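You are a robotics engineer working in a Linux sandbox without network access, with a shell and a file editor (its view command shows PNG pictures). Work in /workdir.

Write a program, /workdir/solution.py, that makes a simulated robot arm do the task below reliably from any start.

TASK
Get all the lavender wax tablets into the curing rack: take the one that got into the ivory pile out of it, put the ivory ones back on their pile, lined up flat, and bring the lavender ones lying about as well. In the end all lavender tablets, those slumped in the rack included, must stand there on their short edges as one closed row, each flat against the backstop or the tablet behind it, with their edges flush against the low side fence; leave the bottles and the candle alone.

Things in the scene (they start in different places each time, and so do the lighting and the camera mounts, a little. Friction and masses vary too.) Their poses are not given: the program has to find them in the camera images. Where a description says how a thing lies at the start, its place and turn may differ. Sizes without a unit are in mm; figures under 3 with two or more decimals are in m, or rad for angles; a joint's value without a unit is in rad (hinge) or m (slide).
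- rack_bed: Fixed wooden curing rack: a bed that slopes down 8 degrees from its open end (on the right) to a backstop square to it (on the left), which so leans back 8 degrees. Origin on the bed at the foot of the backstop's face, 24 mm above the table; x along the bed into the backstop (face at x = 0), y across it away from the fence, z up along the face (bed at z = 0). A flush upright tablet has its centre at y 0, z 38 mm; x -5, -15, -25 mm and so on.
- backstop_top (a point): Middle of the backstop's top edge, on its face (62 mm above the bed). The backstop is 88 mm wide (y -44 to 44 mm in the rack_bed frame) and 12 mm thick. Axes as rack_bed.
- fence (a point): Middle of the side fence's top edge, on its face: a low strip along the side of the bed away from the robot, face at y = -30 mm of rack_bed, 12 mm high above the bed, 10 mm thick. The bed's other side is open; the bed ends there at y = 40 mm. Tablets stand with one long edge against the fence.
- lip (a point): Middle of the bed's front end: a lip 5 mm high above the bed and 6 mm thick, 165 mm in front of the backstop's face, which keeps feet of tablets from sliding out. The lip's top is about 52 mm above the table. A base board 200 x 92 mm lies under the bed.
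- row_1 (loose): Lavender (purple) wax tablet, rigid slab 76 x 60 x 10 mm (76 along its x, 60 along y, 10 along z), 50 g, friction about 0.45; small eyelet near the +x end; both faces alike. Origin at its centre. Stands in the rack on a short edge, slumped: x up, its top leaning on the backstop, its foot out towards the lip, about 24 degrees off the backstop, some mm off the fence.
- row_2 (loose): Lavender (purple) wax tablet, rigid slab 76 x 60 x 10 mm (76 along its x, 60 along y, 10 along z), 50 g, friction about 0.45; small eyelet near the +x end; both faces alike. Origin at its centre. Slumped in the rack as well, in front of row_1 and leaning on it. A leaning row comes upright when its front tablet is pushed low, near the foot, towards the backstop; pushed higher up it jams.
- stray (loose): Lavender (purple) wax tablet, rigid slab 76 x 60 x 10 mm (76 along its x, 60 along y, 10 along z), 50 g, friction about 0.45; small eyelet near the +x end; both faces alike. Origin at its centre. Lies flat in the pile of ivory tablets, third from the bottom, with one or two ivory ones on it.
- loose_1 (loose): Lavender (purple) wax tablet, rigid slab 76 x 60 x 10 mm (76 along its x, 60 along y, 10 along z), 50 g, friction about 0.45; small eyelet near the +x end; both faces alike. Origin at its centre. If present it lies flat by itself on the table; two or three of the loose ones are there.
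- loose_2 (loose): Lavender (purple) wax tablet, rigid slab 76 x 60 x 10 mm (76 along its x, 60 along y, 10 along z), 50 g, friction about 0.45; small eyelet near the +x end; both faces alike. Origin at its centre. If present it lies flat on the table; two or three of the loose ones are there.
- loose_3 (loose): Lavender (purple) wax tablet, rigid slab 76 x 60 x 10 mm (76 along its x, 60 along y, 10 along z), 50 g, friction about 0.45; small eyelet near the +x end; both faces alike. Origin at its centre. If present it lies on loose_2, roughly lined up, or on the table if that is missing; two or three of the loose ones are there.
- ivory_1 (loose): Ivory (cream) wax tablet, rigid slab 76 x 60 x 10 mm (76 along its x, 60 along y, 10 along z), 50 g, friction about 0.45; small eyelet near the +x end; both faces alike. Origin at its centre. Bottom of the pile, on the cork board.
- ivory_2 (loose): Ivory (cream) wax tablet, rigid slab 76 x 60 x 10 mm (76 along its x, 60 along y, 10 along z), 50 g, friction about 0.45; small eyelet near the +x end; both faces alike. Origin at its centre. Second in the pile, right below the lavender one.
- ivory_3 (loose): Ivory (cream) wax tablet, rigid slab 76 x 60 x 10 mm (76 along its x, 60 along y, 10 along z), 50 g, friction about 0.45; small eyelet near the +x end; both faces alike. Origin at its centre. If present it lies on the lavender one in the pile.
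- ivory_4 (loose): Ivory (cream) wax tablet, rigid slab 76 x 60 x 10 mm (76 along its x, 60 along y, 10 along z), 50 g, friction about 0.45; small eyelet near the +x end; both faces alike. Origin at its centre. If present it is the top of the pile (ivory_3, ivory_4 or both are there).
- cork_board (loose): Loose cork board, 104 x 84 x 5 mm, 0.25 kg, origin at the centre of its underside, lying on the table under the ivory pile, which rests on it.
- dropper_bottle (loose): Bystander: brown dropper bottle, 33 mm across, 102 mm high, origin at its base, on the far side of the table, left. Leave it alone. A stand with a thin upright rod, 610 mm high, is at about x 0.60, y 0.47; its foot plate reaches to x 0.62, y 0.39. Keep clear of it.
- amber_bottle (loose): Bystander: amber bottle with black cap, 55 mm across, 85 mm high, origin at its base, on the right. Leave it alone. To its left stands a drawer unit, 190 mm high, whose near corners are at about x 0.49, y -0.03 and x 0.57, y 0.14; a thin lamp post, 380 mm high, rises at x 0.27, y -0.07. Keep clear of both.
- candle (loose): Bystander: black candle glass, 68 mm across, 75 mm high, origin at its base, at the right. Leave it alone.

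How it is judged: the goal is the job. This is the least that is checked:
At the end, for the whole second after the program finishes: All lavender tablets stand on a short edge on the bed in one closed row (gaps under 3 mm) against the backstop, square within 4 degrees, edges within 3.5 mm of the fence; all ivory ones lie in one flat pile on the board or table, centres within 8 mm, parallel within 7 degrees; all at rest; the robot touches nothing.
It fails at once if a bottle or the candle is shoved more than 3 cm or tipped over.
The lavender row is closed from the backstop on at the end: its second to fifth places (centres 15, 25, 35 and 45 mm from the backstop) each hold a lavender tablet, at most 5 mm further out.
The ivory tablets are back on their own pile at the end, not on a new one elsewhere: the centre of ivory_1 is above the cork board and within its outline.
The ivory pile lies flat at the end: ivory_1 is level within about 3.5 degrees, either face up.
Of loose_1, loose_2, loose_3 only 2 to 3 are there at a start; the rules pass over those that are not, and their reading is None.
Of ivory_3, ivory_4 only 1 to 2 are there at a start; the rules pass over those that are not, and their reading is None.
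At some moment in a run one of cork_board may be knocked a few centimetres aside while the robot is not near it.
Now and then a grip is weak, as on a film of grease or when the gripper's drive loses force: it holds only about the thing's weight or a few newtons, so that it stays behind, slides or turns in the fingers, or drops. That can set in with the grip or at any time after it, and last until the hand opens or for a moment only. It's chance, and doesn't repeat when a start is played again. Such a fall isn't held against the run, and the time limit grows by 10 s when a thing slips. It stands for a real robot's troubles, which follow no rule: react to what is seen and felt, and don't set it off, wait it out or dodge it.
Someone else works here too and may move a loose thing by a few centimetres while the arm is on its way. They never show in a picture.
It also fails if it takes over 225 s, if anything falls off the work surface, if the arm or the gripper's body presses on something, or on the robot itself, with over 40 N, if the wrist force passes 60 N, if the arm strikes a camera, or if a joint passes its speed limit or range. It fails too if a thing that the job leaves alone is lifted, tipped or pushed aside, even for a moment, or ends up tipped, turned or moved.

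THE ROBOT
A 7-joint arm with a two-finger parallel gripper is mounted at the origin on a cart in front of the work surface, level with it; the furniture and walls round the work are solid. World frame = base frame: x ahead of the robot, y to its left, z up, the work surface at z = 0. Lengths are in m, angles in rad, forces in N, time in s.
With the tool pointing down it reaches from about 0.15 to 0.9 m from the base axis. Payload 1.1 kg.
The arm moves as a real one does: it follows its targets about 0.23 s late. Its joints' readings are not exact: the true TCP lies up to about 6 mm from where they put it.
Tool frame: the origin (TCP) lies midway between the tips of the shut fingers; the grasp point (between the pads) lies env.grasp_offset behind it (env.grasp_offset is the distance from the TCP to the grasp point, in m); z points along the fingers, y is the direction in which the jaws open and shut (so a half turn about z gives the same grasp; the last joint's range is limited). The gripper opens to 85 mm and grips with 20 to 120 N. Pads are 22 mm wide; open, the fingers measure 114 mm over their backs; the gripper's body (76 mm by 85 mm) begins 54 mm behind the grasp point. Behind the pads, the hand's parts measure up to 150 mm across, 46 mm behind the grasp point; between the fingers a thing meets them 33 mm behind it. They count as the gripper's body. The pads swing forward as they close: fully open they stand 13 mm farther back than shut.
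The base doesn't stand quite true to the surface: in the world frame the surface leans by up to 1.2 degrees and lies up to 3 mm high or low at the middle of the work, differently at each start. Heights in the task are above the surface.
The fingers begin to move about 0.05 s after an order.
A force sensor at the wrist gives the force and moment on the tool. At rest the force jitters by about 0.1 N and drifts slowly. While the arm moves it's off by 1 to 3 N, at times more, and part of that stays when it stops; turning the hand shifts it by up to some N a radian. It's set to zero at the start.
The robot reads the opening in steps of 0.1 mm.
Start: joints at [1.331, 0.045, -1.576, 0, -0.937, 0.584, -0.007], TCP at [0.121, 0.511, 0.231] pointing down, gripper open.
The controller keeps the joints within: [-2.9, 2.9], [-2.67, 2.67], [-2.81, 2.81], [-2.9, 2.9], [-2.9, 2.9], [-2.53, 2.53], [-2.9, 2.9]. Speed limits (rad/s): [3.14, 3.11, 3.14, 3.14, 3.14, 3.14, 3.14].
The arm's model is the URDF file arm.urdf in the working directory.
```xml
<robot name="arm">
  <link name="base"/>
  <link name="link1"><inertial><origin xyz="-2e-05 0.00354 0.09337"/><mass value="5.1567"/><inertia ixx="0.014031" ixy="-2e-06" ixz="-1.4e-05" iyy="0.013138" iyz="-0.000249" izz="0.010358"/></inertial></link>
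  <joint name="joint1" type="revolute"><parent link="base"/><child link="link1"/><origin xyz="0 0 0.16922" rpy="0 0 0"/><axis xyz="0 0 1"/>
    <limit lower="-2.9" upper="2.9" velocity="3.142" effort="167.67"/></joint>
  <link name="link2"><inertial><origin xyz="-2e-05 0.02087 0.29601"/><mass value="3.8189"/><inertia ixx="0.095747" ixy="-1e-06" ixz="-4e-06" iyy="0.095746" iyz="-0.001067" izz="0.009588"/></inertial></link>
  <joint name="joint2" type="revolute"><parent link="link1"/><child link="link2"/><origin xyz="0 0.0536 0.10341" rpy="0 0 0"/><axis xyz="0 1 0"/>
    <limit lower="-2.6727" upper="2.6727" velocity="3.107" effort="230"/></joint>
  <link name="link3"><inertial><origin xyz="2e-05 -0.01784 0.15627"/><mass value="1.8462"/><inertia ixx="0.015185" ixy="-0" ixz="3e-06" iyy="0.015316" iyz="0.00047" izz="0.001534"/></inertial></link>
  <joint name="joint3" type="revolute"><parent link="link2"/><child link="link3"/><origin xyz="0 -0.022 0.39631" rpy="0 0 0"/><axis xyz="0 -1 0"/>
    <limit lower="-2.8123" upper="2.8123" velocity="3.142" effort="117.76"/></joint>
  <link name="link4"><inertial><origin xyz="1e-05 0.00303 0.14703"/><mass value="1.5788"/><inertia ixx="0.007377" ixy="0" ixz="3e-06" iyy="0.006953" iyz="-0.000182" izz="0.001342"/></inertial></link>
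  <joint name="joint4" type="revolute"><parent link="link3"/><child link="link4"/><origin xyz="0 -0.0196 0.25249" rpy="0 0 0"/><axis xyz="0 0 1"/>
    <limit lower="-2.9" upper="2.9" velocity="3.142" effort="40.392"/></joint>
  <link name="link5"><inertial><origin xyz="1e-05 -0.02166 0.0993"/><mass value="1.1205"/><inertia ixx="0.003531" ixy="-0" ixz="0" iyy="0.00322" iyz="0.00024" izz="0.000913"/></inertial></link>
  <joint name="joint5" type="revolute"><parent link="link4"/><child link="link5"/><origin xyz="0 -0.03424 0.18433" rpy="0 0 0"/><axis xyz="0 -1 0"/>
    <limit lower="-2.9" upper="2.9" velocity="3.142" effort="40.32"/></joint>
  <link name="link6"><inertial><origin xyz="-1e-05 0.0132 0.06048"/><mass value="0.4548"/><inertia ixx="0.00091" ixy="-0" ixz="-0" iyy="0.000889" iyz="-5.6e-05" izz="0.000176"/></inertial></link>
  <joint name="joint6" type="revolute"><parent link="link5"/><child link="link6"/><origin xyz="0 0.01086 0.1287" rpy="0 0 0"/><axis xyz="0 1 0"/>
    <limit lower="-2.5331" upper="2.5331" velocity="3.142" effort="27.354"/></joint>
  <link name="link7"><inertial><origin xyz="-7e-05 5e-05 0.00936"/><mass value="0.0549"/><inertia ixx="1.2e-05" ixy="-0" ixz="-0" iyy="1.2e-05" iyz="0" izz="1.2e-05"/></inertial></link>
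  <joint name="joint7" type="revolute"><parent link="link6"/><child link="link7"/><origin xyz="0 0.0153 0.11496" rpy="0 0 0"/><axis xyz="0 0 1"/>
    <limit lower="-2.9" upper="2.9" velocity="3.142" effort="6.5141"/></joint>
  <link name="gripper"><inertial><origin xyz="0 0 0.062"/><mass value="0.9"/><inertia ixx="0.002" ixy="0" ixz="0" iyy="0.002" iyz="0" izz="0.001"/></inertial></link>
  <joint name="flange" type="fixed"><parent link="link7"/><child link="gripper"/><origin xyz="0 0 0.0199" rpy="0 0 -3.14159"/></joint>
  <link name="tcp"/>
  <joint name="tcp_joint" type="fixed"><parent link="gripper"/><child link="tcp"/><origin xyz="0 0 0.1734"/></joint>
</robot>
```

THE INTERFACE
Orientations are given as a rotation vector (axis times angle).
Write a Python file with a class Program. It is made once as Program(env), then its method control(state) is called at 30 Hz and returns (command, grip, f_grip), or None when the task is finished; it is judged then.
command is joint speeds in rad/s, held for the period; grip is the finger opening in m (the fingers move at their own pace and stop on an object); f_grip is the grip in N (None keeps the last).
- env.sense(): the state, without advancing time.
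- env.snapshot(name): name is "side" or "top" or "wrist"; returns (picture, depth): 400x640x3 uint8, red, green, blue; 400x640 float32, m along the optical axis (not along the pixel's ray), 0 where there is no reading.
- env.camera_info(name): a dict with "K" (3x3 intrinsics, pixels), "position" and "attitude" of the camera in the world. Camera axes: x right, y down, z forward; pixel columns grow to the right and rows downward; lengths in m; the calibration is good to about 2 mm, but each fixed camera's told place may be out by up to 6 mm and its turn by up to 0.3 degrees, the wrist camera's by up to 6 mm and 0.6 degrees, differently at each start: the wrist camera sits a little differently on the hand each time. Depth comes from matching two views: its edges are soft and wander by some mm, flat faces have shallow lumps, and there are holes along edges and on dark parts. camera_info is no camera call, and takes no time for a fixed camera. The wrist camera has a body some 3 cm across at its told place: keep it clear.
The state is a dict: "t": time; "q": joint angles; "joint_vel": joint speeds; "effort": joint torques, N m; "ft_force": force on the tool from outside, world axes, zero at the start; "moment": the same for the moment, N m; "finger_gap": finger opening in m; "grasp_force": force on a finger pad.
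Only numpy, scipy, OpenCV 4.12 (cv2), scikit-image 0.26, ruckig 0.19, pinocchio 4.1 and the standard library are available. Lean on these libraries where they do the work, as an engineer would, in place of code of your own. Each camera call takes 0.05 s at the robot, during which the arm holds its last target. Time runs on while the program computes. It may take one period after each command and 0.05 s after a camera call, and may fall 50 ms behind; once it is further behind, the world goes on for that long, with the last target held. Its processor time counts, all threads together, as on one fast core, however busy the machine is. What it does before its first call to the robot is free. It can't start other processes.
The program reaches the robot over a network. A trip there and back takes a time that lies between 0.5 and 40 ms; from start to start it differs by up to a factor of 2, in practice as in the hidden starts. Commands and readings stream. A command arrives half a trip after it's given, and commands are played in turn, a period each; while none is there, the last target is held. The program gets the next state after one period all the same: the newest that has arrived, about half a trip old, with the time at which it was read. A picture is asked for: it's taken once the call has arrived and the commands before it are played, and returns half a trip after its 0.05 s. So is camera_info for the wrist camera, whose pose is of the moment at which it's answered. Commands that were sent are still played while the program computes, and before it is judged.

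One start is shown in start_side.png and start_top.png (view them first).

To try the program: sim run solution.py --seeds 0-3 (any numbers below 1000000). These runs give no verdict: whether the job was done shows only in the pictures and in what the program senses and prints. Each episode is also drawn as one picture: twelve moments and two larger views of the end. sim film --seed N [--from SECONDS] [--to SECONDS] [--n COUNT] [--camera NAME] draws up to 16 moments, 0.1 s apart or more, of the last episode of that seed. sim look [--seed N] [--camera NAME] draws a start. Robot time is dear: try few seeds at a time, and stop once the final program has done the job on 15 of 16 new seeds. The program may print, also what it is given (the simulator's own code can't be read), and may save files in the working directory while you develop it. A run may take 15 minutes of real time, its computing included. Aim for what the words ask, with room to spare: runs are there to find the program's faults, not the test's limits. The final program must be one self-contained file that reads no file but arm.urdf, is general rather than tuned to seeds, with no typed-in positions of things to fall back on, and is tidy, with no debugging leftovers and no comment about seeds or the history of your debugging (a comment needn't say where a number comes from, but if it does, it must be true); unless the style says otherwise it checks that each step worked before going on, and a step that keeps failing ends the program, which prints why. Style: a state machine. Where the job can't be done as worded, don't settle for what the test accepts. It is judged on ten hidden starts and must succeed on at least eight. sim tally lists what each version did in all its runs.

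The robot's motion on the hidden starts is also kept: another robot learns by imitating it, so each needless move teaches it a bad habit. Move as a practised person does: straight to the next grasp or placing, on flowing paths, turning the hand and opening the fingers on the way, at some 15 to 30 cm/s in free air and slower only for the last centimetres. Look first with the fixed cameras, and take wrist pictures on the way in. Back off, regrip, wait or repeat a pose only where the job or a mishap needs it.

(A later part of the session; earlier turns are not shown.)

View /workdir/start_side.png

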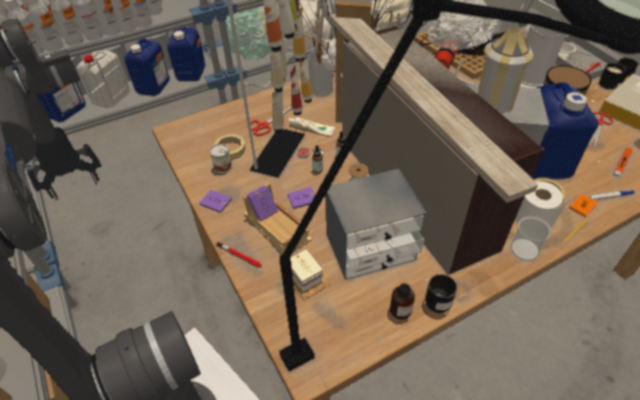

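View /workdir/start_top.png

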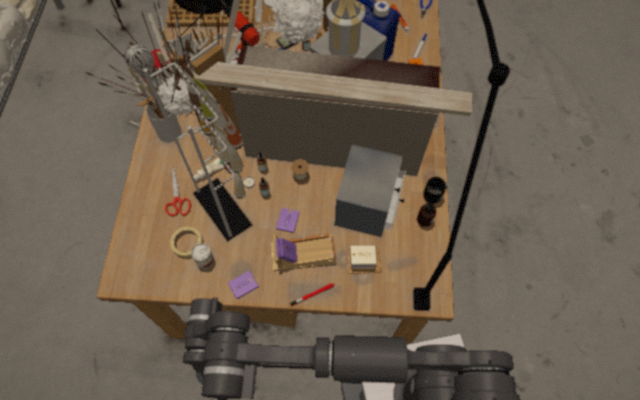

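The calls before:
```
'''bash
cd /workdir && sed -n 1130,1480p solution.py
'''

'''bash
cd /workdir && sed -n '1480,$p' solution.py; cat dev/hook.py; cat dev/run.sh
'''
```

```text
            before = self.state["finger_gap"]
            yield
            stalled = tick >= 4 and abs(self.state["finger_gap"] - before) < 0.0003
            if stalled or abs(self.state["finger_gap"] - gap) < within:
                return

    def hand(self, gap=None):
        return hand_balls(self.load.width, self.load) if self.load else hand_balls(self.grip if gap is None else gap)

    def route(self, approach, posture, obstacles, gap=None):
        """A clear path that ends along the TCP poses of approach, or along fewer of them where room is short.

        posture reaches the last of the poses.
        """
        head, hand, here = [self.q], self.hand(gap), self.arm.tcp(self.q)
        for step in self.way_out:
            head.append(self.arm.nearby(head[-1], shifted(here, step)))
        tail = [posture]
        for goal in approach[-2::-1]:
            q = self.arm.nearby(tail[0], goal)
            lead_in = apart(goal, approach[-1])[0]
            if lead_in > 0.045 and goal[2, 3] > approach[-1][2, 3] + 0.02:
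                room = self.arm.clearances(self.arm.frames([q]), obstacles, hand)[0].min()
                if room < 0.008 or not self.arm.within_limits(q) or lead_in > apart(here, approach[-1])[0]:
                    break
            tail.insert(0, q)
        return self.arm.path(head, tail, obstacles, hand)

    def slide(self, *poses, **options):
        """A short move along TCP poses, without planning."""
        points = [self.q]
        for goal in poses:
            points.append(self.arm.nearby(points[-1], goal))
        return (yield from self.follow(self.arm.spline(points), **options))

    def follow(self, path, aim=None, looks=(), touch=None, slow=((0, ARRIVAL_SPEED),), gap=None):
        """Move along a path, watching the load and the wrist force; return whether it ended on a touch.

        aim(last) is called at the distances to go given in looks, and returns the goal as now seen.
        The slow stretches end when something pushes back against the direction touch.
        gap is the opening that empty fingers take once the hand has left its place.
        """
        qs, to_go = self.arm.timed(path, slow)
        looks = [d for d in looks if d < to_go[0] - 0.02] or list(looks[-1:])
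        leaving, self.way_out = self.way_out, []
        for i in range(len(qs) + 4 * (touch is not None)):
            i = min(i, len(qs) - 1)
            self.q = qs[i].copy()
            if gap is not None and not self.load and (not leaving or to_go[0] - to_go[i] > min(0.04, to_go[0] / 3)):
                self.grip = gap
            yield
            change = self.force_change()
            if touch is not None and to_go[i] < max(slow)[0] and -change @ touch > CONTACT_FORCE:
                self.hold(-0.0007 * touch)
                return True
            if i > 8 and min(np.linalg.norm(change), np.linalg.norm(self.forces[-1])) > BUMP_FORCE:
                away = unit(self.forces[-1])
                self.hold(0.004 * away)
                self.way_out = [0.005 * away, 0.015 * away + 0.01 * UP]
                raise Mishap("the hand met something", "recover")
            try:
                if self.load and not self.gripping(self.load.width):
                    raise Mishap("the tablet slipped out of the hand", "recover")
                if looks and to_go[i] < looks[0]:
                    looks = [d for d in looks if d <= to_go[i]]
                    goal = aim(not looks)
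                    blend = np.minimum(1, np.arange(1, len(qs) - i + 1) / min(12, len(qs) - i))[:, None]
                    qs[i:] += blend ** 2 * (3 - 2 * blend) * (self.arm.nearby(qs[-1], goal) - qs[-1])
            except Mishap:
                yield from self.brake(qs[i:])
                raise
        return False

    def hold(self, relief):
        """Stop where the arm is now, less a small step that takes the load off the contact."""
        self.q = self.arm.nearby(self.state["q"].copy(), shifted(self.tcp(), relief))
        self.q_before = self.q.copy()

    def brake(self, qs):
        for ahead in np.cumsum(np.linspace(0.8, 0.1, 5)):
            self.q = np.array([np.interp(ahead, np.arange(len(qs)), q) for q in qs.T])
            yield

    def leave_rack(self, *steps):
        self.way_out = [self.scene.rack[:3, :3] @ step for step in steps]

    def leave_along(self, step):
        self.way_out = [share * step for share in (0.3, 0.65, 1.0)]

    def withdraw(self, further=1.0):
        """Leave the place where the hand is, with nowhere to go on to."""
        if self.way_out:
            here = self.arm.tcp(self.q)
            yield from self.slide(*(shifted(here, step) for step in (*self.way_out, further * self.way_out[-1])))
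            yield from self.settle()

    def release(self, back):
        """Open the fingers on a load that has been put down; they are to leave along back."""
        load, self.load = self.load, None
        yield from self.set_fingers(min(OPEN, load.width + 0.014))
        self.leave_along((0.022 + THICK * load.layers) * back)

    # ------------------------------------------------------------------------------ choosing

    def reach(self, tcp, obstacles, hand, back=None):
        """(posture, cost of its lack of room) for a TCP pose that is reached from the direction back, or None."""
        back = way_back(tcp) if back is None else back
        room = np.min([obstacles.clearance(shifted(tcp, d * back), hand) for d in (0, 0.035)], axis=0)
        found = room.min() > MIN_CLEARANCE and self.arm.posture(tcp, obstacles)
        if not found:
            return None
        body = room[hand[:, 3] > 0.015].min()
        return found[0], 100 * max(0, 0.005 - room.min()) + 70 * max(0, 0.014 - body) + 60 * max(0, 0.025 - found[1])

    def travel(self, a, b):
        return (np.abs(a - b) / JOINT_SPEED).max()

    def stand_pose(self, load):
        """TCP pose that holds the load just clear of the bed and the fence, its foot at the row."""
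        foot_first = pose([LENGTH / 2, 0, -THICK], [0, np.radians(1), 0]) @ pose([-LENGTH / 2, 0, THICK])
        clear = self.scene.rack[:3, :3] @ [-load.pads_beyond, 0.0005, 0.0015]
        return shifted(self.scene.slot(self.scene.row + 1) @ foot_first @ inv(load.face), clear)

    def stand_reach(self, load, obstacles):
        back = self.scene.rack[:3, :3] @ [-0.7, 0, 0.7]
        return self.reach(self.stand_pose(load), obstacles, hand_balls(WIDTH + 0.012), back)

    def lay_pose(self, support, load):
        """TCP pose that lays the load flat on the face of a support."""
        return support @ pose((load.layers * THICK + load.pads_beyond) * UP) @ inv(load.face)

    def rack_grasps(self, face, obstacles, enough=3):
        """(cost, grasp, posture) of the grasps of a face with which the tablet can be stood in the rack."""
        found = []
        for lean in RACK_LEANS:
            grasps = [Grasp(turn, lean, 1, to_rack=True) for turn in (0, np.pi)]
            picks = [(grasp, self.reach(grasp.tcp(face), obstacles, hand_balls(grasp.opening))) for grasp in grasps]
            picks = [(grasp, pick) for grasp, pick in picks if pick]
            place = picks and self.stand_reach(grasps[0].load(True), obstacles)
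            if place:
                found += [(self.travel(self.q, pick[0]) + self.travel(pick[0], place[0]) + pick[1] + place[1]
                           + 2 * abs(lean - RACK_LEANS[0]), grasp, pick[0]) for grasp, pick in picks]
            if len(found) >= enough:
                break
        return cheapest_first(found)

    def flat_grasps(self, stack, layers, obstacles):
        """(cost, grasp, posture) of the grasps with which a stack can be laid down elsewhere."""
        kinds = [(0, 0, layers), (0.7 * layers, np.pi / 2, 1)] + [(1.2, 0, 1)] * (layers > 1)
        options = [(cost + abs(lean), Grasp(turn + flip, lean, count))
                   for cost, turn, count in kinds for flip in (0, -np.pi) for lean in FLAT_LEANS]
        found = []
        for cost, grasp in cheapest_first(options):
            pick = self.reach(grasp.tcp(stack.face), obstacles, hand_balls(grasp.opening))
            if pick and self.goes_on_pile(stack):
                places = self.pile_places(grasp.load(False), obstacles, pick[0])
                cost += places[0][0] if places else 5
            if pick:
                found.append((cost + self.travel(self.q, pick[0]) + pick[1], grasp, pick[0]))
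            if sum(option[0] < 5 for option in found) >= 4:
                break
        return cheapest_first(found)

    def grasps(self, stack, layers, obstacles):
        """Grasps of a stack, the best first; those that need a regrip come last."""
        if stack.lavender:
            yield from self.rack_grasps(stack.face, obstacles)
        yield from self.flat_grasps(stack, layers, obstacles)

    def pile_places(self, load, obstacles, start):
        """(cost, turn of the pile's face, posture) of the ways to lay a load on the pile."""
        found = []
        for turn in np.array([0, np.pi]) + load.quarter_turn:
            tcp = self.lay_pose(turned(self.scene.pile.face, turn), load)
            place = self.reach(tcp, obstacles, hand_balls(min(OPEN, load.width + 0.014)))
            if place:
                found.append((self.travel(start, place[0]) + place[1], turn, place[0]))
        return cheapest_first(found)

    def table_places(self, load, obstacles):
        """(support, posture) on the bare table, roomy ones first; lavender is laid so that it can be racked next."""
        tcp = self.arm.tcp(self.q)
        jaws = np.arctan2(tcp[1, 1], tcp[0, 1]) - np.pi / 2 * np.sign(load.face[1, 1])
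        hand, tight = hand_balls(min(OPEN, load.width + 0.014)), []
        for spot in islice(self.scene.free_spots(tcp[:3, 3]), 16):
            for turn in np.radians([0, 35, -35, 70, -70, 110, -110]):
                support = pose(spot, (jaws + turn) * UP)
                tcp = self.lay_pose(support, load)
                roomy = obstacles.clearance(tcp, hand[hand[:, 3] > 0.015]).min() > 0.014
                place = roomy and self.reach(tcp, obstacles, hand)
                if not place or abs(place[0][6] - self.q[6]) > 3:
                    continue
                face = turned(support, load.quarter_turn) @ pose(THICK * UP)
                if place[1] < 0.2 and (not load.lavender or self.rack_grasps(face, obstacles, 1)):
                    yield support, place[0]
                else:
                    tight.append((place[1], support, place[0]))
        yield from (option[1:] for option in cheapest_first(tight))

    def layers_to_take(self, stack):
        """How many tablets have to go from the top of a stack now."""
        pile, most = self.scene.pile, 1 if stack.askew else 2
        if stack.lavender:
            return 1
        if stack is not pile:
            return 0 if self.layers_to_take(pile) else min(most, stack.layers)
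        if self.stray_in_pile:
            return min(most, max(0, stack.layers - BELOW_STRAY - 1))
        return int((stack.askew or stack.misplaced) and stack.layers > 1)

    def goes_on_pile(self, stack):
        return not stack.lavender and stack is not self.scene.pile

    # -------------------------------------------------------------------------------- states

    def survey(self):
        """Calibrate the wrist camera and find everything with the fixed cameras."""
        self.arm.base = np.eye(4)
        picture, depth = self.env.snapshot("wrist")
        info = self.env.camera_info("wrist")
        told = inv(self.tcp()) @ pose(info["position"], info["attitude"])
        self.wrist_lens = info["K"]
        self.mount = shifted(told, -mount_error(View(picture, depth, info["K"], told, np.eye(4)).sample(1, depth < 0.2)))
        if not np.isfinite(self.mount).all():
            raise Mishap("the wrist camera does not see the fingers", "survey")

        slope_x, slope_y, offset = self.fixed_view("top").table
        self.arm.base = inv(pose_from_axes(offset * UP, np.array([1.0, 0, 0]), np.array([-slope_x, -slope_y, 1])))
        top, side = self.fixed_view("top"), self.fixed_view("side")
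        rack = find_rack(top)
        if rack is None:
            raise Mishap("the rack is not in view", "survey")
        scene = self.scene = Scene(rack)
        row = top.sample(1, top.lavender)
        scene.row_foot = np.percentile(apply(inv(rack), row[scene.over_rack(row)])[:, 0], 2)
        face = find_pile(top, side, scene)
        if face is None:
            raise Mishap("the ivory pile is not in view", "survey")
        scene.pile = Stack(face, False, max(float(top.height(face[:3, 3])), BOARD + (BELOW_STRAY + 2) * THICK), base=BOARD)
        scene.stacks.append(scene.pile)
        for view in (top, side):
            scene.note_rough(view, True)

        centres, radii, _ = self.arm.balls(self.arm.frames([self.q]), self.hand())

        def is_clutter(points):
            robot = (np.linalg.norm(points[:, None] - centres[0], axis=2) - radii).min(1) < 0.05
            return ~(robot | scene.over_rack(points, 0.02) | scene.near_stacks(points, 0.012))

        scene.standing = standing_things((top, side), is_clutter)
        yield
        return "upright_row"

    def upright_row(self):
        """Push the row upright at its foot with the fingertips."""
        scene, obstacles, gap = self.scene, self.scene.obstacles(), 0.03
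        foot, end = scene.row_foot, 0.007 - scene.row * THICK

        def at(x, z):
            return scene.rack @ hand_in_rack(self.push_lean, gap, x, 0.002, z)

        def aim(_):
            scene.note_row_front(self.look(rack=True))
            return at(end, 0.003)

        for self.push_lean in PUSH_LEANS:
            approach = [at(foot - 0.04, 0.09), at(foot - 0.026, 0.035), at(foot - 0.014, 0.006)]
            approach += [at(x, 0.003) for x in np.linspace(foot - 0.006, end, 4)]
            found = self.arm.posture(approach[-1], obstacles)
            clear = found and obstacles.clearance(approach[2], hand_balls(gap)).min() > 0
            path = self.route(approach, found[0], obstacles, gap) if clear else None
            if path is not None:
                break
        else:
            raise Mishap("no clear way to the row", None)
        touched = yield from self.follow(path, aim, end - foot + np.array([0.14, 0.08, 0.03]), scene.rack[:3, 0],
                                         [(end - foot - 0.002, PUSH_SPEED), (0.008, CREEP_SPEED)], gap)
        if not touched:
            self.leave_rack([-0.008, 0, 0.004], [-0.02, 0, 0.02])
            self.lost_at = scene.slot(scene.row + 3)[:3, 3]
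            raise Mishap("the row gave way", "search")
        scene.row_foot = (inv(scene.rack) @ self.tcp())[0, 3] - hand_in_rack(self.push_lean, gap, 0, 0, 0)[0, 3]
        yield from self.slide(at(scene.row_foot - 0.006, 0.004), at(scene.row_foot - 0.006, 0.015))
        return "flush_row"

    def flush_row(self):
        """Straddle the row's front tablets and push them against the fence with one pad."""
        scene = self.scene
        side, flush = max(0.002, scene.row_side), (WIDTH - OPEN) / 2
        depth = min(-0.0035, scene.row_foot + 0.024)

        def at(x, y, z=0.015):
            return scene.rack @ hand_in_rack(self.push_lean, OPEN, x, y, z)

        yield from self.set_fingers(OPEN, within=0.022)
        touched = yield from self.slide(at(scene.row_foot - 0.004, side, 0.017), at(depth - 0.002, side),
                                        at(depth, side - 0.002), at(depth, flush + 0.005), at(depth, flush - 0.004),
                                        touch=-scene.rack[:3, 1], slow=[(0.006, CREEP_SPEED)])
        self.leave_rack([0, 0.008, 0], [-0.008, 0.012, 0.004], [-0.028, 0.012, 0.018], [-0.042, 0.012, 0.034])
        if not touched:
            self.report("the fence was not felt")
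        return "check_row"

    def check_row(self):
        """See that the front tablet stands upright and flush, and how long the row is."""
        scene, expected = self.scene, self.scene.row
        yield from self.wait(0.1)
        front = scene.note_row_front(self.look(rack=True))
        self.lost_at = scene.slot(expected + 3)[:3, 3]
        if front is None:
            raise Mishap("no tablet stands at the front of the row", "search")
        closed = scene.count_row(front)
        if scene.row < expected:
            raise Mishap("the row is a tablet short", "search")
        if not closed:
            raise Mishap("the row is not closed and flush", "upright_row")
        self.failures.clear()
        self.report(f"{scene.row} tablets stand in the row")
        return "choose"

    def choose(self):
        """Take what lies in the rack first, then the loose tablets, then see to the pile."""
        scene, here = self.scene, self.tcp()
        yield from ()
        if self.load:
            return self.errand
        due = [stack for stack in scene.stacks if self.layers_to_take(stack)]
        if not due:
            return "finish" if scene.row_closed else "upright_row"
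        target = min(due, key=lambda stack: (not scene.lies_in_rack(stack), stack is scene.pile, not stack.lavender,
                                             plan_distance(stack.face, here)))
        if not scene.row_closed and not scene.lies_in_rack(target):
            return "upright_row"
        if target is not self.target:
            scene.surroundings = scene.surroundings[:0]
        self.target = target
        return "pick"

    def pick(self):
        """Go to the target, correcting from wrist pictures on the way, and grip it."""
        scene, stack = self.scene, self.target
        layers, lavender, obstacles = self.layers_to_take(stack), stack.lavender, scene.obstacles()
        self.lost_at = stack.face[:3, 3]
        for _, grasp, posture in self.grasps(stack, layers, obstacles):
            goal = grasp.tcp(stack.face)
            back = way_back(goal, stack.face[:3, 2])
            path = self.route([shifted(goal, d * back) for d in (0.1, 0.06, 0.025, 0)], posture, obstacles, grasp.opening)
            if path is not None:
                break
        else:
            raise Mishap("no clear grasp", "drag" if stack.seen > self.now - 1 else "search")
```

```text
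            raise Mishap("no clear grasp", "drag" if stack.seen > self.now - 1 else "search")

        def aim(last):
            view = self.look()
            if stack not in scene.stacks or (self.layers_to_take(stack), stack.lavender) != (layers, lavender):
                raise Mishap("the stack is not as expected")
            shift, turn = apart(grasp.tcp(stack.face), goal)
            if stack.seen == self.now:
                scene.note_surroundings(view, stack)
            elif last:
                raise Mishap("the tablet is not in view", "search")
            if shift > 0.018 or turn > 0.2:
                raise Mishap("the tablet lies elsewhere")
            if stack.seen == self.now and not scene.room_for_fingers(grasp.tcp(stack.face), grasp.opening):
                raise Mishap("something is in the fingers' way")
            return grasp.tcp(stack.face)

        yield from self.follow(path, aim, (0.13, 0.075, 0.04), gap=grasp.opening)
        self.leave_along(0.035 * back)
        self.look()
        off = inv(stack.face) @ self.arm.tcp(self.q) @ inv(grasp.tcp(stack.face)) @ stack.face
        if np.linalg.norm(off[:3, 3]) > 0.005 or apart(off, np.eye(4))[1] > 0.1:
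            raise Mishap("the tablet lies elsewhere")
        if abs(off[2, 3]) > 0.0015:
            yield from self.slide(grasp.tcp(stack.face))
            self.leave_along(0.035 * back)
        yield from self.settle()
        yield from self.set_fingers(grasp.width - 2.5 * SQUEEZE)
        if not self.gripping(grasp.width):
            yield from self.set_fingers(grasp.opening)
            raise Mishap("the fingers did not close on the tablet", "search")

        self.load = grasp.load(lavender)
        self.note_load(inv(self.tcp()) @ stack.face)
        self.leave_along(0.028 * unit(stack.face[:3, 2] + UP))
        self.errand = "stand" if grasp.to_rack else "restack" if self.goes_on_pile(stack) else "lay_aside"
        self.take_from(stack, grasp.layers)
        self.report(f"holding {grasp.layers} {'lavender' if lavender else 'ivory'}")
        return self.errand

    def take_from(self, stack, layers):
        """Book the removal of a stack's top layers."""
        scene = self.scene
        scene.surroundings = scene.surroundings[:0]
        if stack.lavender:
            loose = [other for other in scene.stacks if other.lavender and other is not scene.pile and other.seen > 0]
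            self.lavender_count = max(self.lavender_count, scene.row + len(loose) + self.stray_in_pile)
        if stack is scene.pile:
            stack.add(-layers)
            self.stray_in_pile = self.stray_in_pile and stack.layers > BELOW_STRAY
            stack.lavender = self.stray_in_pile and stack.layers == BELOW_STRAY + 1
        elif stack.layers > layers and not scene.lies_in_rack(stack):
            stack.add(-layers)
        else:
            scene.stacks.remove(stack)

    def stand(self):
        """Carry the tablet to the rack and push it against the row."""
        scene, load, obstacles = self.scene, self.load, self.scene.obstacles()
        planned, overrun = load.face, 0.005

        def at(x, y, z):
            return shifted(self.stand_pose(load), scene.rack[:3, :3] @ [x, y, z])

        def aim(last):
            self.look(rack=apart(self.tcp(), at(0, 0, 0))[1] < 0.6)
            self.watch_load(planned, last)
            return at(overrun, 0, 0)

        found = load.pads_beyond < 0.003 and self.stand_reach(load, obstacles)
        approach = [at(-0.028, 0.005, 0.04), at(-0.014, 0.003, 0.008), at(-0.007, 0.001, 0), at(-0.002, 0, 0),
                    at(overrun, 0, 0)]
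        path = self.route(approach, self.arm.nearby(found[0], approach[-1]), obstacles) if found else None
        if path is None:
            raise Mishap("the tablet cannot be stood up with this grip", "lay_aside")
        touched = yield from self.follow(path, aim, (0.16, 0.08, 0.035), scene.rack[:3, 0], [(overrun + 0.002, CREEP_SPEED)])
        self.load = None
        yield from self.set_fingers(WIDTH + 0.012)
        self.leave_rack([-0.009, 0, 0.006], [-0.021, 0, 0.015], [-0.034, 0, 0.028])
        if not touched:
            self.report("the row was not felt")
        scene.row += 1
        return "check_row"

    def lay(self, support, posture, obstacles, sight=None):
        """Carry the load to support(), set it down there and let go; False if there is no clear way.

        sight(view, last) may correct the support from the pictures on the way.
        """
        load, planned = self.load, self.load.face
        goal = self.lay_pose(support(), load)

        def at(along, up):
            return shifted(self.lay_pose(support(), load), up * UP - along * goal[:3, 2])

        def aim(last):
            view = self.look()
            self.watch_load(planned, last)
            if sight:
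                sight(view, last)
            shift, turn = apart(at(0, 0), goal)
            if shift > 0.018 or turn > 0.2:
                raise Mishap("the pile lies elsewhere", self.name)
            return at(0, -0.0007)

        approach = [at(0.06, 0.015), at(0.028, 0.012), at(0.007, 0.009), at(0, 0.004), at(0, -0.0007)][not sight:]
        path = self.route(approach, self.arm.nearby(posture, approach[-1]), obstacles)
        if path is None:
            return False
        yield from self.follow(path, aim, (0.1, 0.06, 0.04) if sight else (0.1, 0.04), -UP, [(0.0025, CREEP_SPEED)])
        yield from self.release(way_back(goal))
        return True

    def lay_aside(self):
        """Lay the load on a free part of the table."""
        load, obstacles, self.errand = self.load, self.scene.obstacles(), "lay_aside"
        for support, posture in islice(self.table_places(load, obstacles), 6):
            if (yield from self.lay(lambda: support, posture, obstacles)):
                face = turned(self.tcp() @ load.face, load.quarter_turn)
                stack = Stack(face, load.lavender, load.layers * THICK)
                self.scene.stacks.append(stack)
                self.look()
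                if stack.seen < self.now or stack.layers != load.layers:
                    self.lost_at = face[:3, 3]
                    raise Mishap("what was laid down is not all there", "search")
                return "choose"
        raise Mishap("no place to lay the tablet flat", "let_down")

    def restack(self):
        """Lay the ivory load on the pile, lined up with the pile's top tablet."""
        load, pile, obstacles, started = self.load, self.scene.pile, self.scene.obstacles(), self.now

        def sight(view, last):
            face = pile.seen < self.now and refit_by_end(view, turned(pile.face, turn), load.width)
            if isinstance(face, np.ndarray):
                pile.face, pile.seen = turned(face, -turn), self.now
            if pile.lavender:
                raise Mishap("a lavender tablet lies on the pile", "lay_aside")
            if last and pile.seen <= started:
                self.lost_at = pile.face[:3, 3]
                raise Mishap("the pile is not in view", "search")

        for _, turn, posture in self.pile_places(load, obstacles, self.q):
            if (yield from self.lay(lambda: turned(pile.face, turn), posture, obstacles, sight)):
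                break
        else:
            raise Mishap("no clear way to the pile", "lay_aside")
        pile.add(load.layers)
        wanted, layers = pile.face, pile.layers
        self.look()
        self.lost_at = wanted[:3, 3]
        if pile.seen < self.now or pile.layers != layers:
            raise Mishap("the pile is not as it should be", "search")
        pile.misplaced = plan_distance(pile.face, wanted) > 0.004 or apart(pile.face, wanted)[1] > np.radians(3.5)
        if pile.misplaced or pile.askew:
            raise Mishap("the pile is out of line")
        self.report(f"{pile.layers} tablets lie on the pile")
        return "choose"

    def let_down(self):
        """Lower a load that hangs askew until it touches a free part of the table, and let it fall over."""
        obstacles, here = self.scene.obstacles(), self.arm.tcp(self.q)
        heading = np.arctan2(here[1, 1], here[0, 1]) + np.pi / 2
        for spot in islice(self.scene.free_spots(here[:3, 3]), 16):
            goal = pose(spot + 0.002 * UP, heading * UP) @ hand_on_face(0.2, 0, WIDTH)
            found = self.reach(goal, obstacles, hand_balls(OPEN), UP)
            path = self.route([shifted(goal, d * UP) for d in (0.07, 0.05, 0.025, 0)], found[0], obstacles) if found else None
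            if path is not None:
                yield from self.follow(path, touch=-UP, slow=[(0.055, 1.5 * CREEP_SPEED)])
                yield from self.release(UP)
                self.lost_at = spot
                return "search"
        raise Mishap("no free place on the table", None)

    def drag(self):
        """Slide a tablet that leaves no room for the fingers away from what hems it in, with the shut fingertips."""
        scene, stack = self.scene, self.target
        obstacles, others = scene.obstacles(), scene.obstacles(without=stack)
        face, normal, shut = stack.face, stack.face[:3, 2], hand_balls(0)
        outline = np.array([(x, y, 0.003, 0.003) for x in (-0.035, 0, 0.035) for y in (-0.027, 0, 0.027)])

        def worth(step):
            moved = shifted(face, step)
            grasps = [Grasp(turn, lean, 1) for turn in np.arange(4) * np.pi / 2 for lean in (0, 0.7)]
            room = [others.clearance(grasp.tcp(moved), hand_balls(grasp.opening)).min() for grasp in grasps]
            return np.minimum(room, 0.006).max() + 0.2 * np.mean(room) + 3 * min(0, others.clearance(moved, outline).min())

        steps = [face[:3, :2] @ [r * np.cos(a), r * np.sin(a)] for r in (0.024, 0.034) for a in np.arange(12) * np.pi / 6]
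        step = max(steps, key=worth)
        for turn, lean in [(turn, lean) for lean in (0.3, 0.6) for turn in np.arange(4) * np.pi / 2]:
            goal = shifted(turned(face, turn) @ hand_on_face(lean, 0, 0), -(PAD_LIFT + 0.004) * normal)
            above = shifted(goal, 0.012 * normal)
            found = others.clearance(shifted(above, step), shut).min() > 0 and self.reach(above, others, shut)
            approach = [shifted(goal, d * normal) for d in (0.05, 0.025, 0.01, 0)]
            path = self.route(approach, self.arm.nearby(found[0], goal), obstacles, 0) if found else None
            if path is not None:
                break
        else:
            raise Mishap("the tablet is out of reach", "search")
        touched = yield from self.follow(path, touch=-normal, slow=[(0.009, CREEP_SPEED)], gap=0)
        if touched:
            start, free, sink = self.arm.tcp(self.q), np.median(np.array(self.forces)[:8], axis=0), 0.0
            for share in np.linspace(0, 1, round(np.linalg.norm(step) / (1.5 * CREEP_SPEED * DT))):
                sink = np.clip(sink + 0.0002 * DT * (DRAG_FORCE - (self.forces[-1] - free) @ normal), -0.004, 0.004)
                self.q = self.arm.nearby(self.q, shifted(start, share * step - sink * normal))
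                yield
        self.leave_along(0.03 * normal)
        scene.surroundings = scene.surroundings[:0]
        return "search"

    def recover(self):
        """After a bump or a slip: go on with a load that is still held, or else look for it."""
        scene, here = self.scene, self.tcp()[:3, 3]
        if self.load and self.gripping(self.load.width):
            yield from self.withdraw()
            self.look()
            return self.errand if self.failures["the hand met something"] < 2 else "lay_aside"
        lost, self.load, self.lost_at = self.load, None, here
        if lost:
            yield from self.set_fingers(min(OPEN, lost.width + 0.016))
            yield from self.wait(0.2)
            self.look(anywhere=True)
            if not scene.over_rack(here[None] - 0.05 * UP, 0.05)[0] and any(
                    stack.seen == self.now and stack.lavender == lost.lavender and is_level(stack.face)
                    and np.linalg.norm(stack.face[:3, 3] - here) < 0.08 for stack in scene.stacks):
                return "choose"
        return "search"

    def search(self):
        """Look from above at the place where something is not as it should be, from another side each time."""
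        scene, obstacles, place = self.scene, self.scene.obstacles(), self.lost_at
        at_rack = scene.over_rack(np.array([[*place[:2], 0.04]]), 0.06)[0]
        here, rack_yaw = self.tcp(), np.arctan2(scene.rack[1, 0], scene.rack[0, 0])
        heading, outward = np.arctan2(here[1, 1], here[0, 1]) + np.pi / 2, np.arctan2(place[1], place[0])
        sides = [(rack_yaw + np.pi, -0.2) if at_rack else (heading, 0.2), (outward, 0.6), (rack_yaw + np.pi, 0.6),
                 (outward, 0.1), (rack_yaw, 0.5)]
        first = sum(self.failures.values()) // 2 % len(sides)
        for yaw, lean in sides[first:] + sides[:first]:
            goal = pose([*place[:2], 0.02], yaw * UP) @ hand_on_face(lean, 0, WIDTH) @ pose([-0.04, 0, -0.13])
            found = self.reach(goal, obstacles, self.hand(OPEN))
            path = self.route([goal], found[0], obstacles, OPEN) if found else None
            if path is not None:
                yield from self.follow(path, gap=OPEN)
                yield from self.settle()
                break
        scene.stacks = [stack for stack in scene.stacks
                        if stack is scene.pile or np.linalg.norm(stack.face[:2, 3] - place[:2]) > 0.05]
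        view = self.look(rack=at_rack, anywhere=True)
        front = scene.note_row_front(view) if at_rack and not self.load else None
        if front is not None:
            scene.count_row(front)
        if not self.load:
            scene.note_rough(view, True)
        return "choose"

    def finish(self):
        """Draw the hand back and see that every tablet is accounted for."""
        scene = self.scene
        yield from self.withdraw(1.5)
        self.look()
        ivory_missing = scene.pile.layers < self.ivory_count
        for name in ("top", "side"):
            view = self.fixed_view(name)
            scene.note_rough(view, True)
            if ivory_missing:
                scene.note_rough(view, False)
        if any(map(self.layers_to_take, scene.stacks)):
            raise Mishap("a tablet is left over")
        if ivory_missing or scene.row < self.lavender_count:
            places = [scene.slot(scene.row + 3), scene.pile.face, scene.slot(-8)]
            self.lost_at = places[self.failures["a tablet is missing"] % len(places)][:3, 3]
            raise Mishap("a tablet is missing", "search")
        self.report(f"done: {scene.row} lavender tablets in the row, {scene.pile.layers} ivory ones on the pile")
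        return None


import pickle as _pk, os as _os, time as _tm
_Base = Program
_cr=Scene.count_row
def _count(s,front):
    r=_cr(s,front);l=inv(s.rack)@front
    print('      row front',np.round(l[:3,3]*1000,1),'tilt',round(np.degrees(apart(front,s.slot(1))[1]),1));return r
Scene.count_row=_count
class Program(_Base):
    def __init__(s, env):
        s.log=[];s.pics=[];s.ev=[]
        super().__init__(env)
    def wrist_view(s):
        snap=s.env.snapshot
        class E:
            sense=s.env.sense
            def snapshot(_,n):
                s._raw=snap(n);return s._raw
        env=s.env;s.env=E
        E.snapshot=lambda n:(setattr(s,'_raw',snap(n)),s._raw)[1]
        v=super().wrist_view();s.env=env
        s.pics.append(dict(t=s.state['t'],name=s.name,img=s._raw[0],dep=s._raw[1].astype(np.float32),cam=v.camera,tcp=v.tcp,K=v.K))
        return v
    def look(s,*a,**k):
        t=_tm.process_time();f=super().look(*a,**k);p=s.pics[-1];sc=s.scene
        p.update(rack=sc.rack.copy(),front=None,load=s.load and s.load.face.copy(),stacks=[(x.face.copy(),x.lavender,x.height,x.seen) for x in sc.stacks],cpu=_tm.process_time()-t,standing=sc.standing,relief=sc.relief,row=sc.row)
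        return f
    def enter(s,name):
        s.ev.append((s.state['t'],name));super().enter(name)
    def inject(s,st,r): return r
    def control(s,st):
        t=_tm.process_time()
        try:r=super().control(st)
        except Exception:
            import traceback;traceback.print_exc(file=__import__('sys').stdout);r=None
        if r is not None:r=s.inject(st,r)
        s.log.append(dict(st,qc=s.q.copy(),name=s.name,grip=s.grip,cpu=_tm.process_time()-t,held=s.load is not None))
        if r is None:
            sc=s.scene;tag=f'{sc.rack[0,3]*100:.0f}_{sc.rack[1,3]*100:.0f}_{_os.urandom(3).hex()}' if sc else 'x'
            print('LOG',tag)
            _os.mkdir(f'data/r_{tag}')
            _pk.dump(dict(log=s.log,n=len(s.pics),ev=s.ev,base=s.arm.base,relief=sc.relief,standing=sc.standing),open(f'data/r_{tag}/log','wb'))
            for i,p in enumerate(s.pics):_pk.dump(p,open(f'data/r_{tag}/{i}','wb'))
        return r
#!/bin/bash
cd /workdir; cat solution.py dev/hook.py $2 > dev/t.py; sim run dev/t.py --seeds $1 | tee dev/last.txt
python - <<'P'
import re,os
seed=None
for l in open('/workdir/dev/last.txt'):
    m=re.match(r'seed (\d+):',l)
    if m:seed=m[1]
    m=re.search(r'LOG (\S+)',l)
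    if m:os.system(f'rm -rf /workdir/data/s{seed}; mv /workdir/data/r_{m[1]} /workdir/data/s{seed}')
P
```

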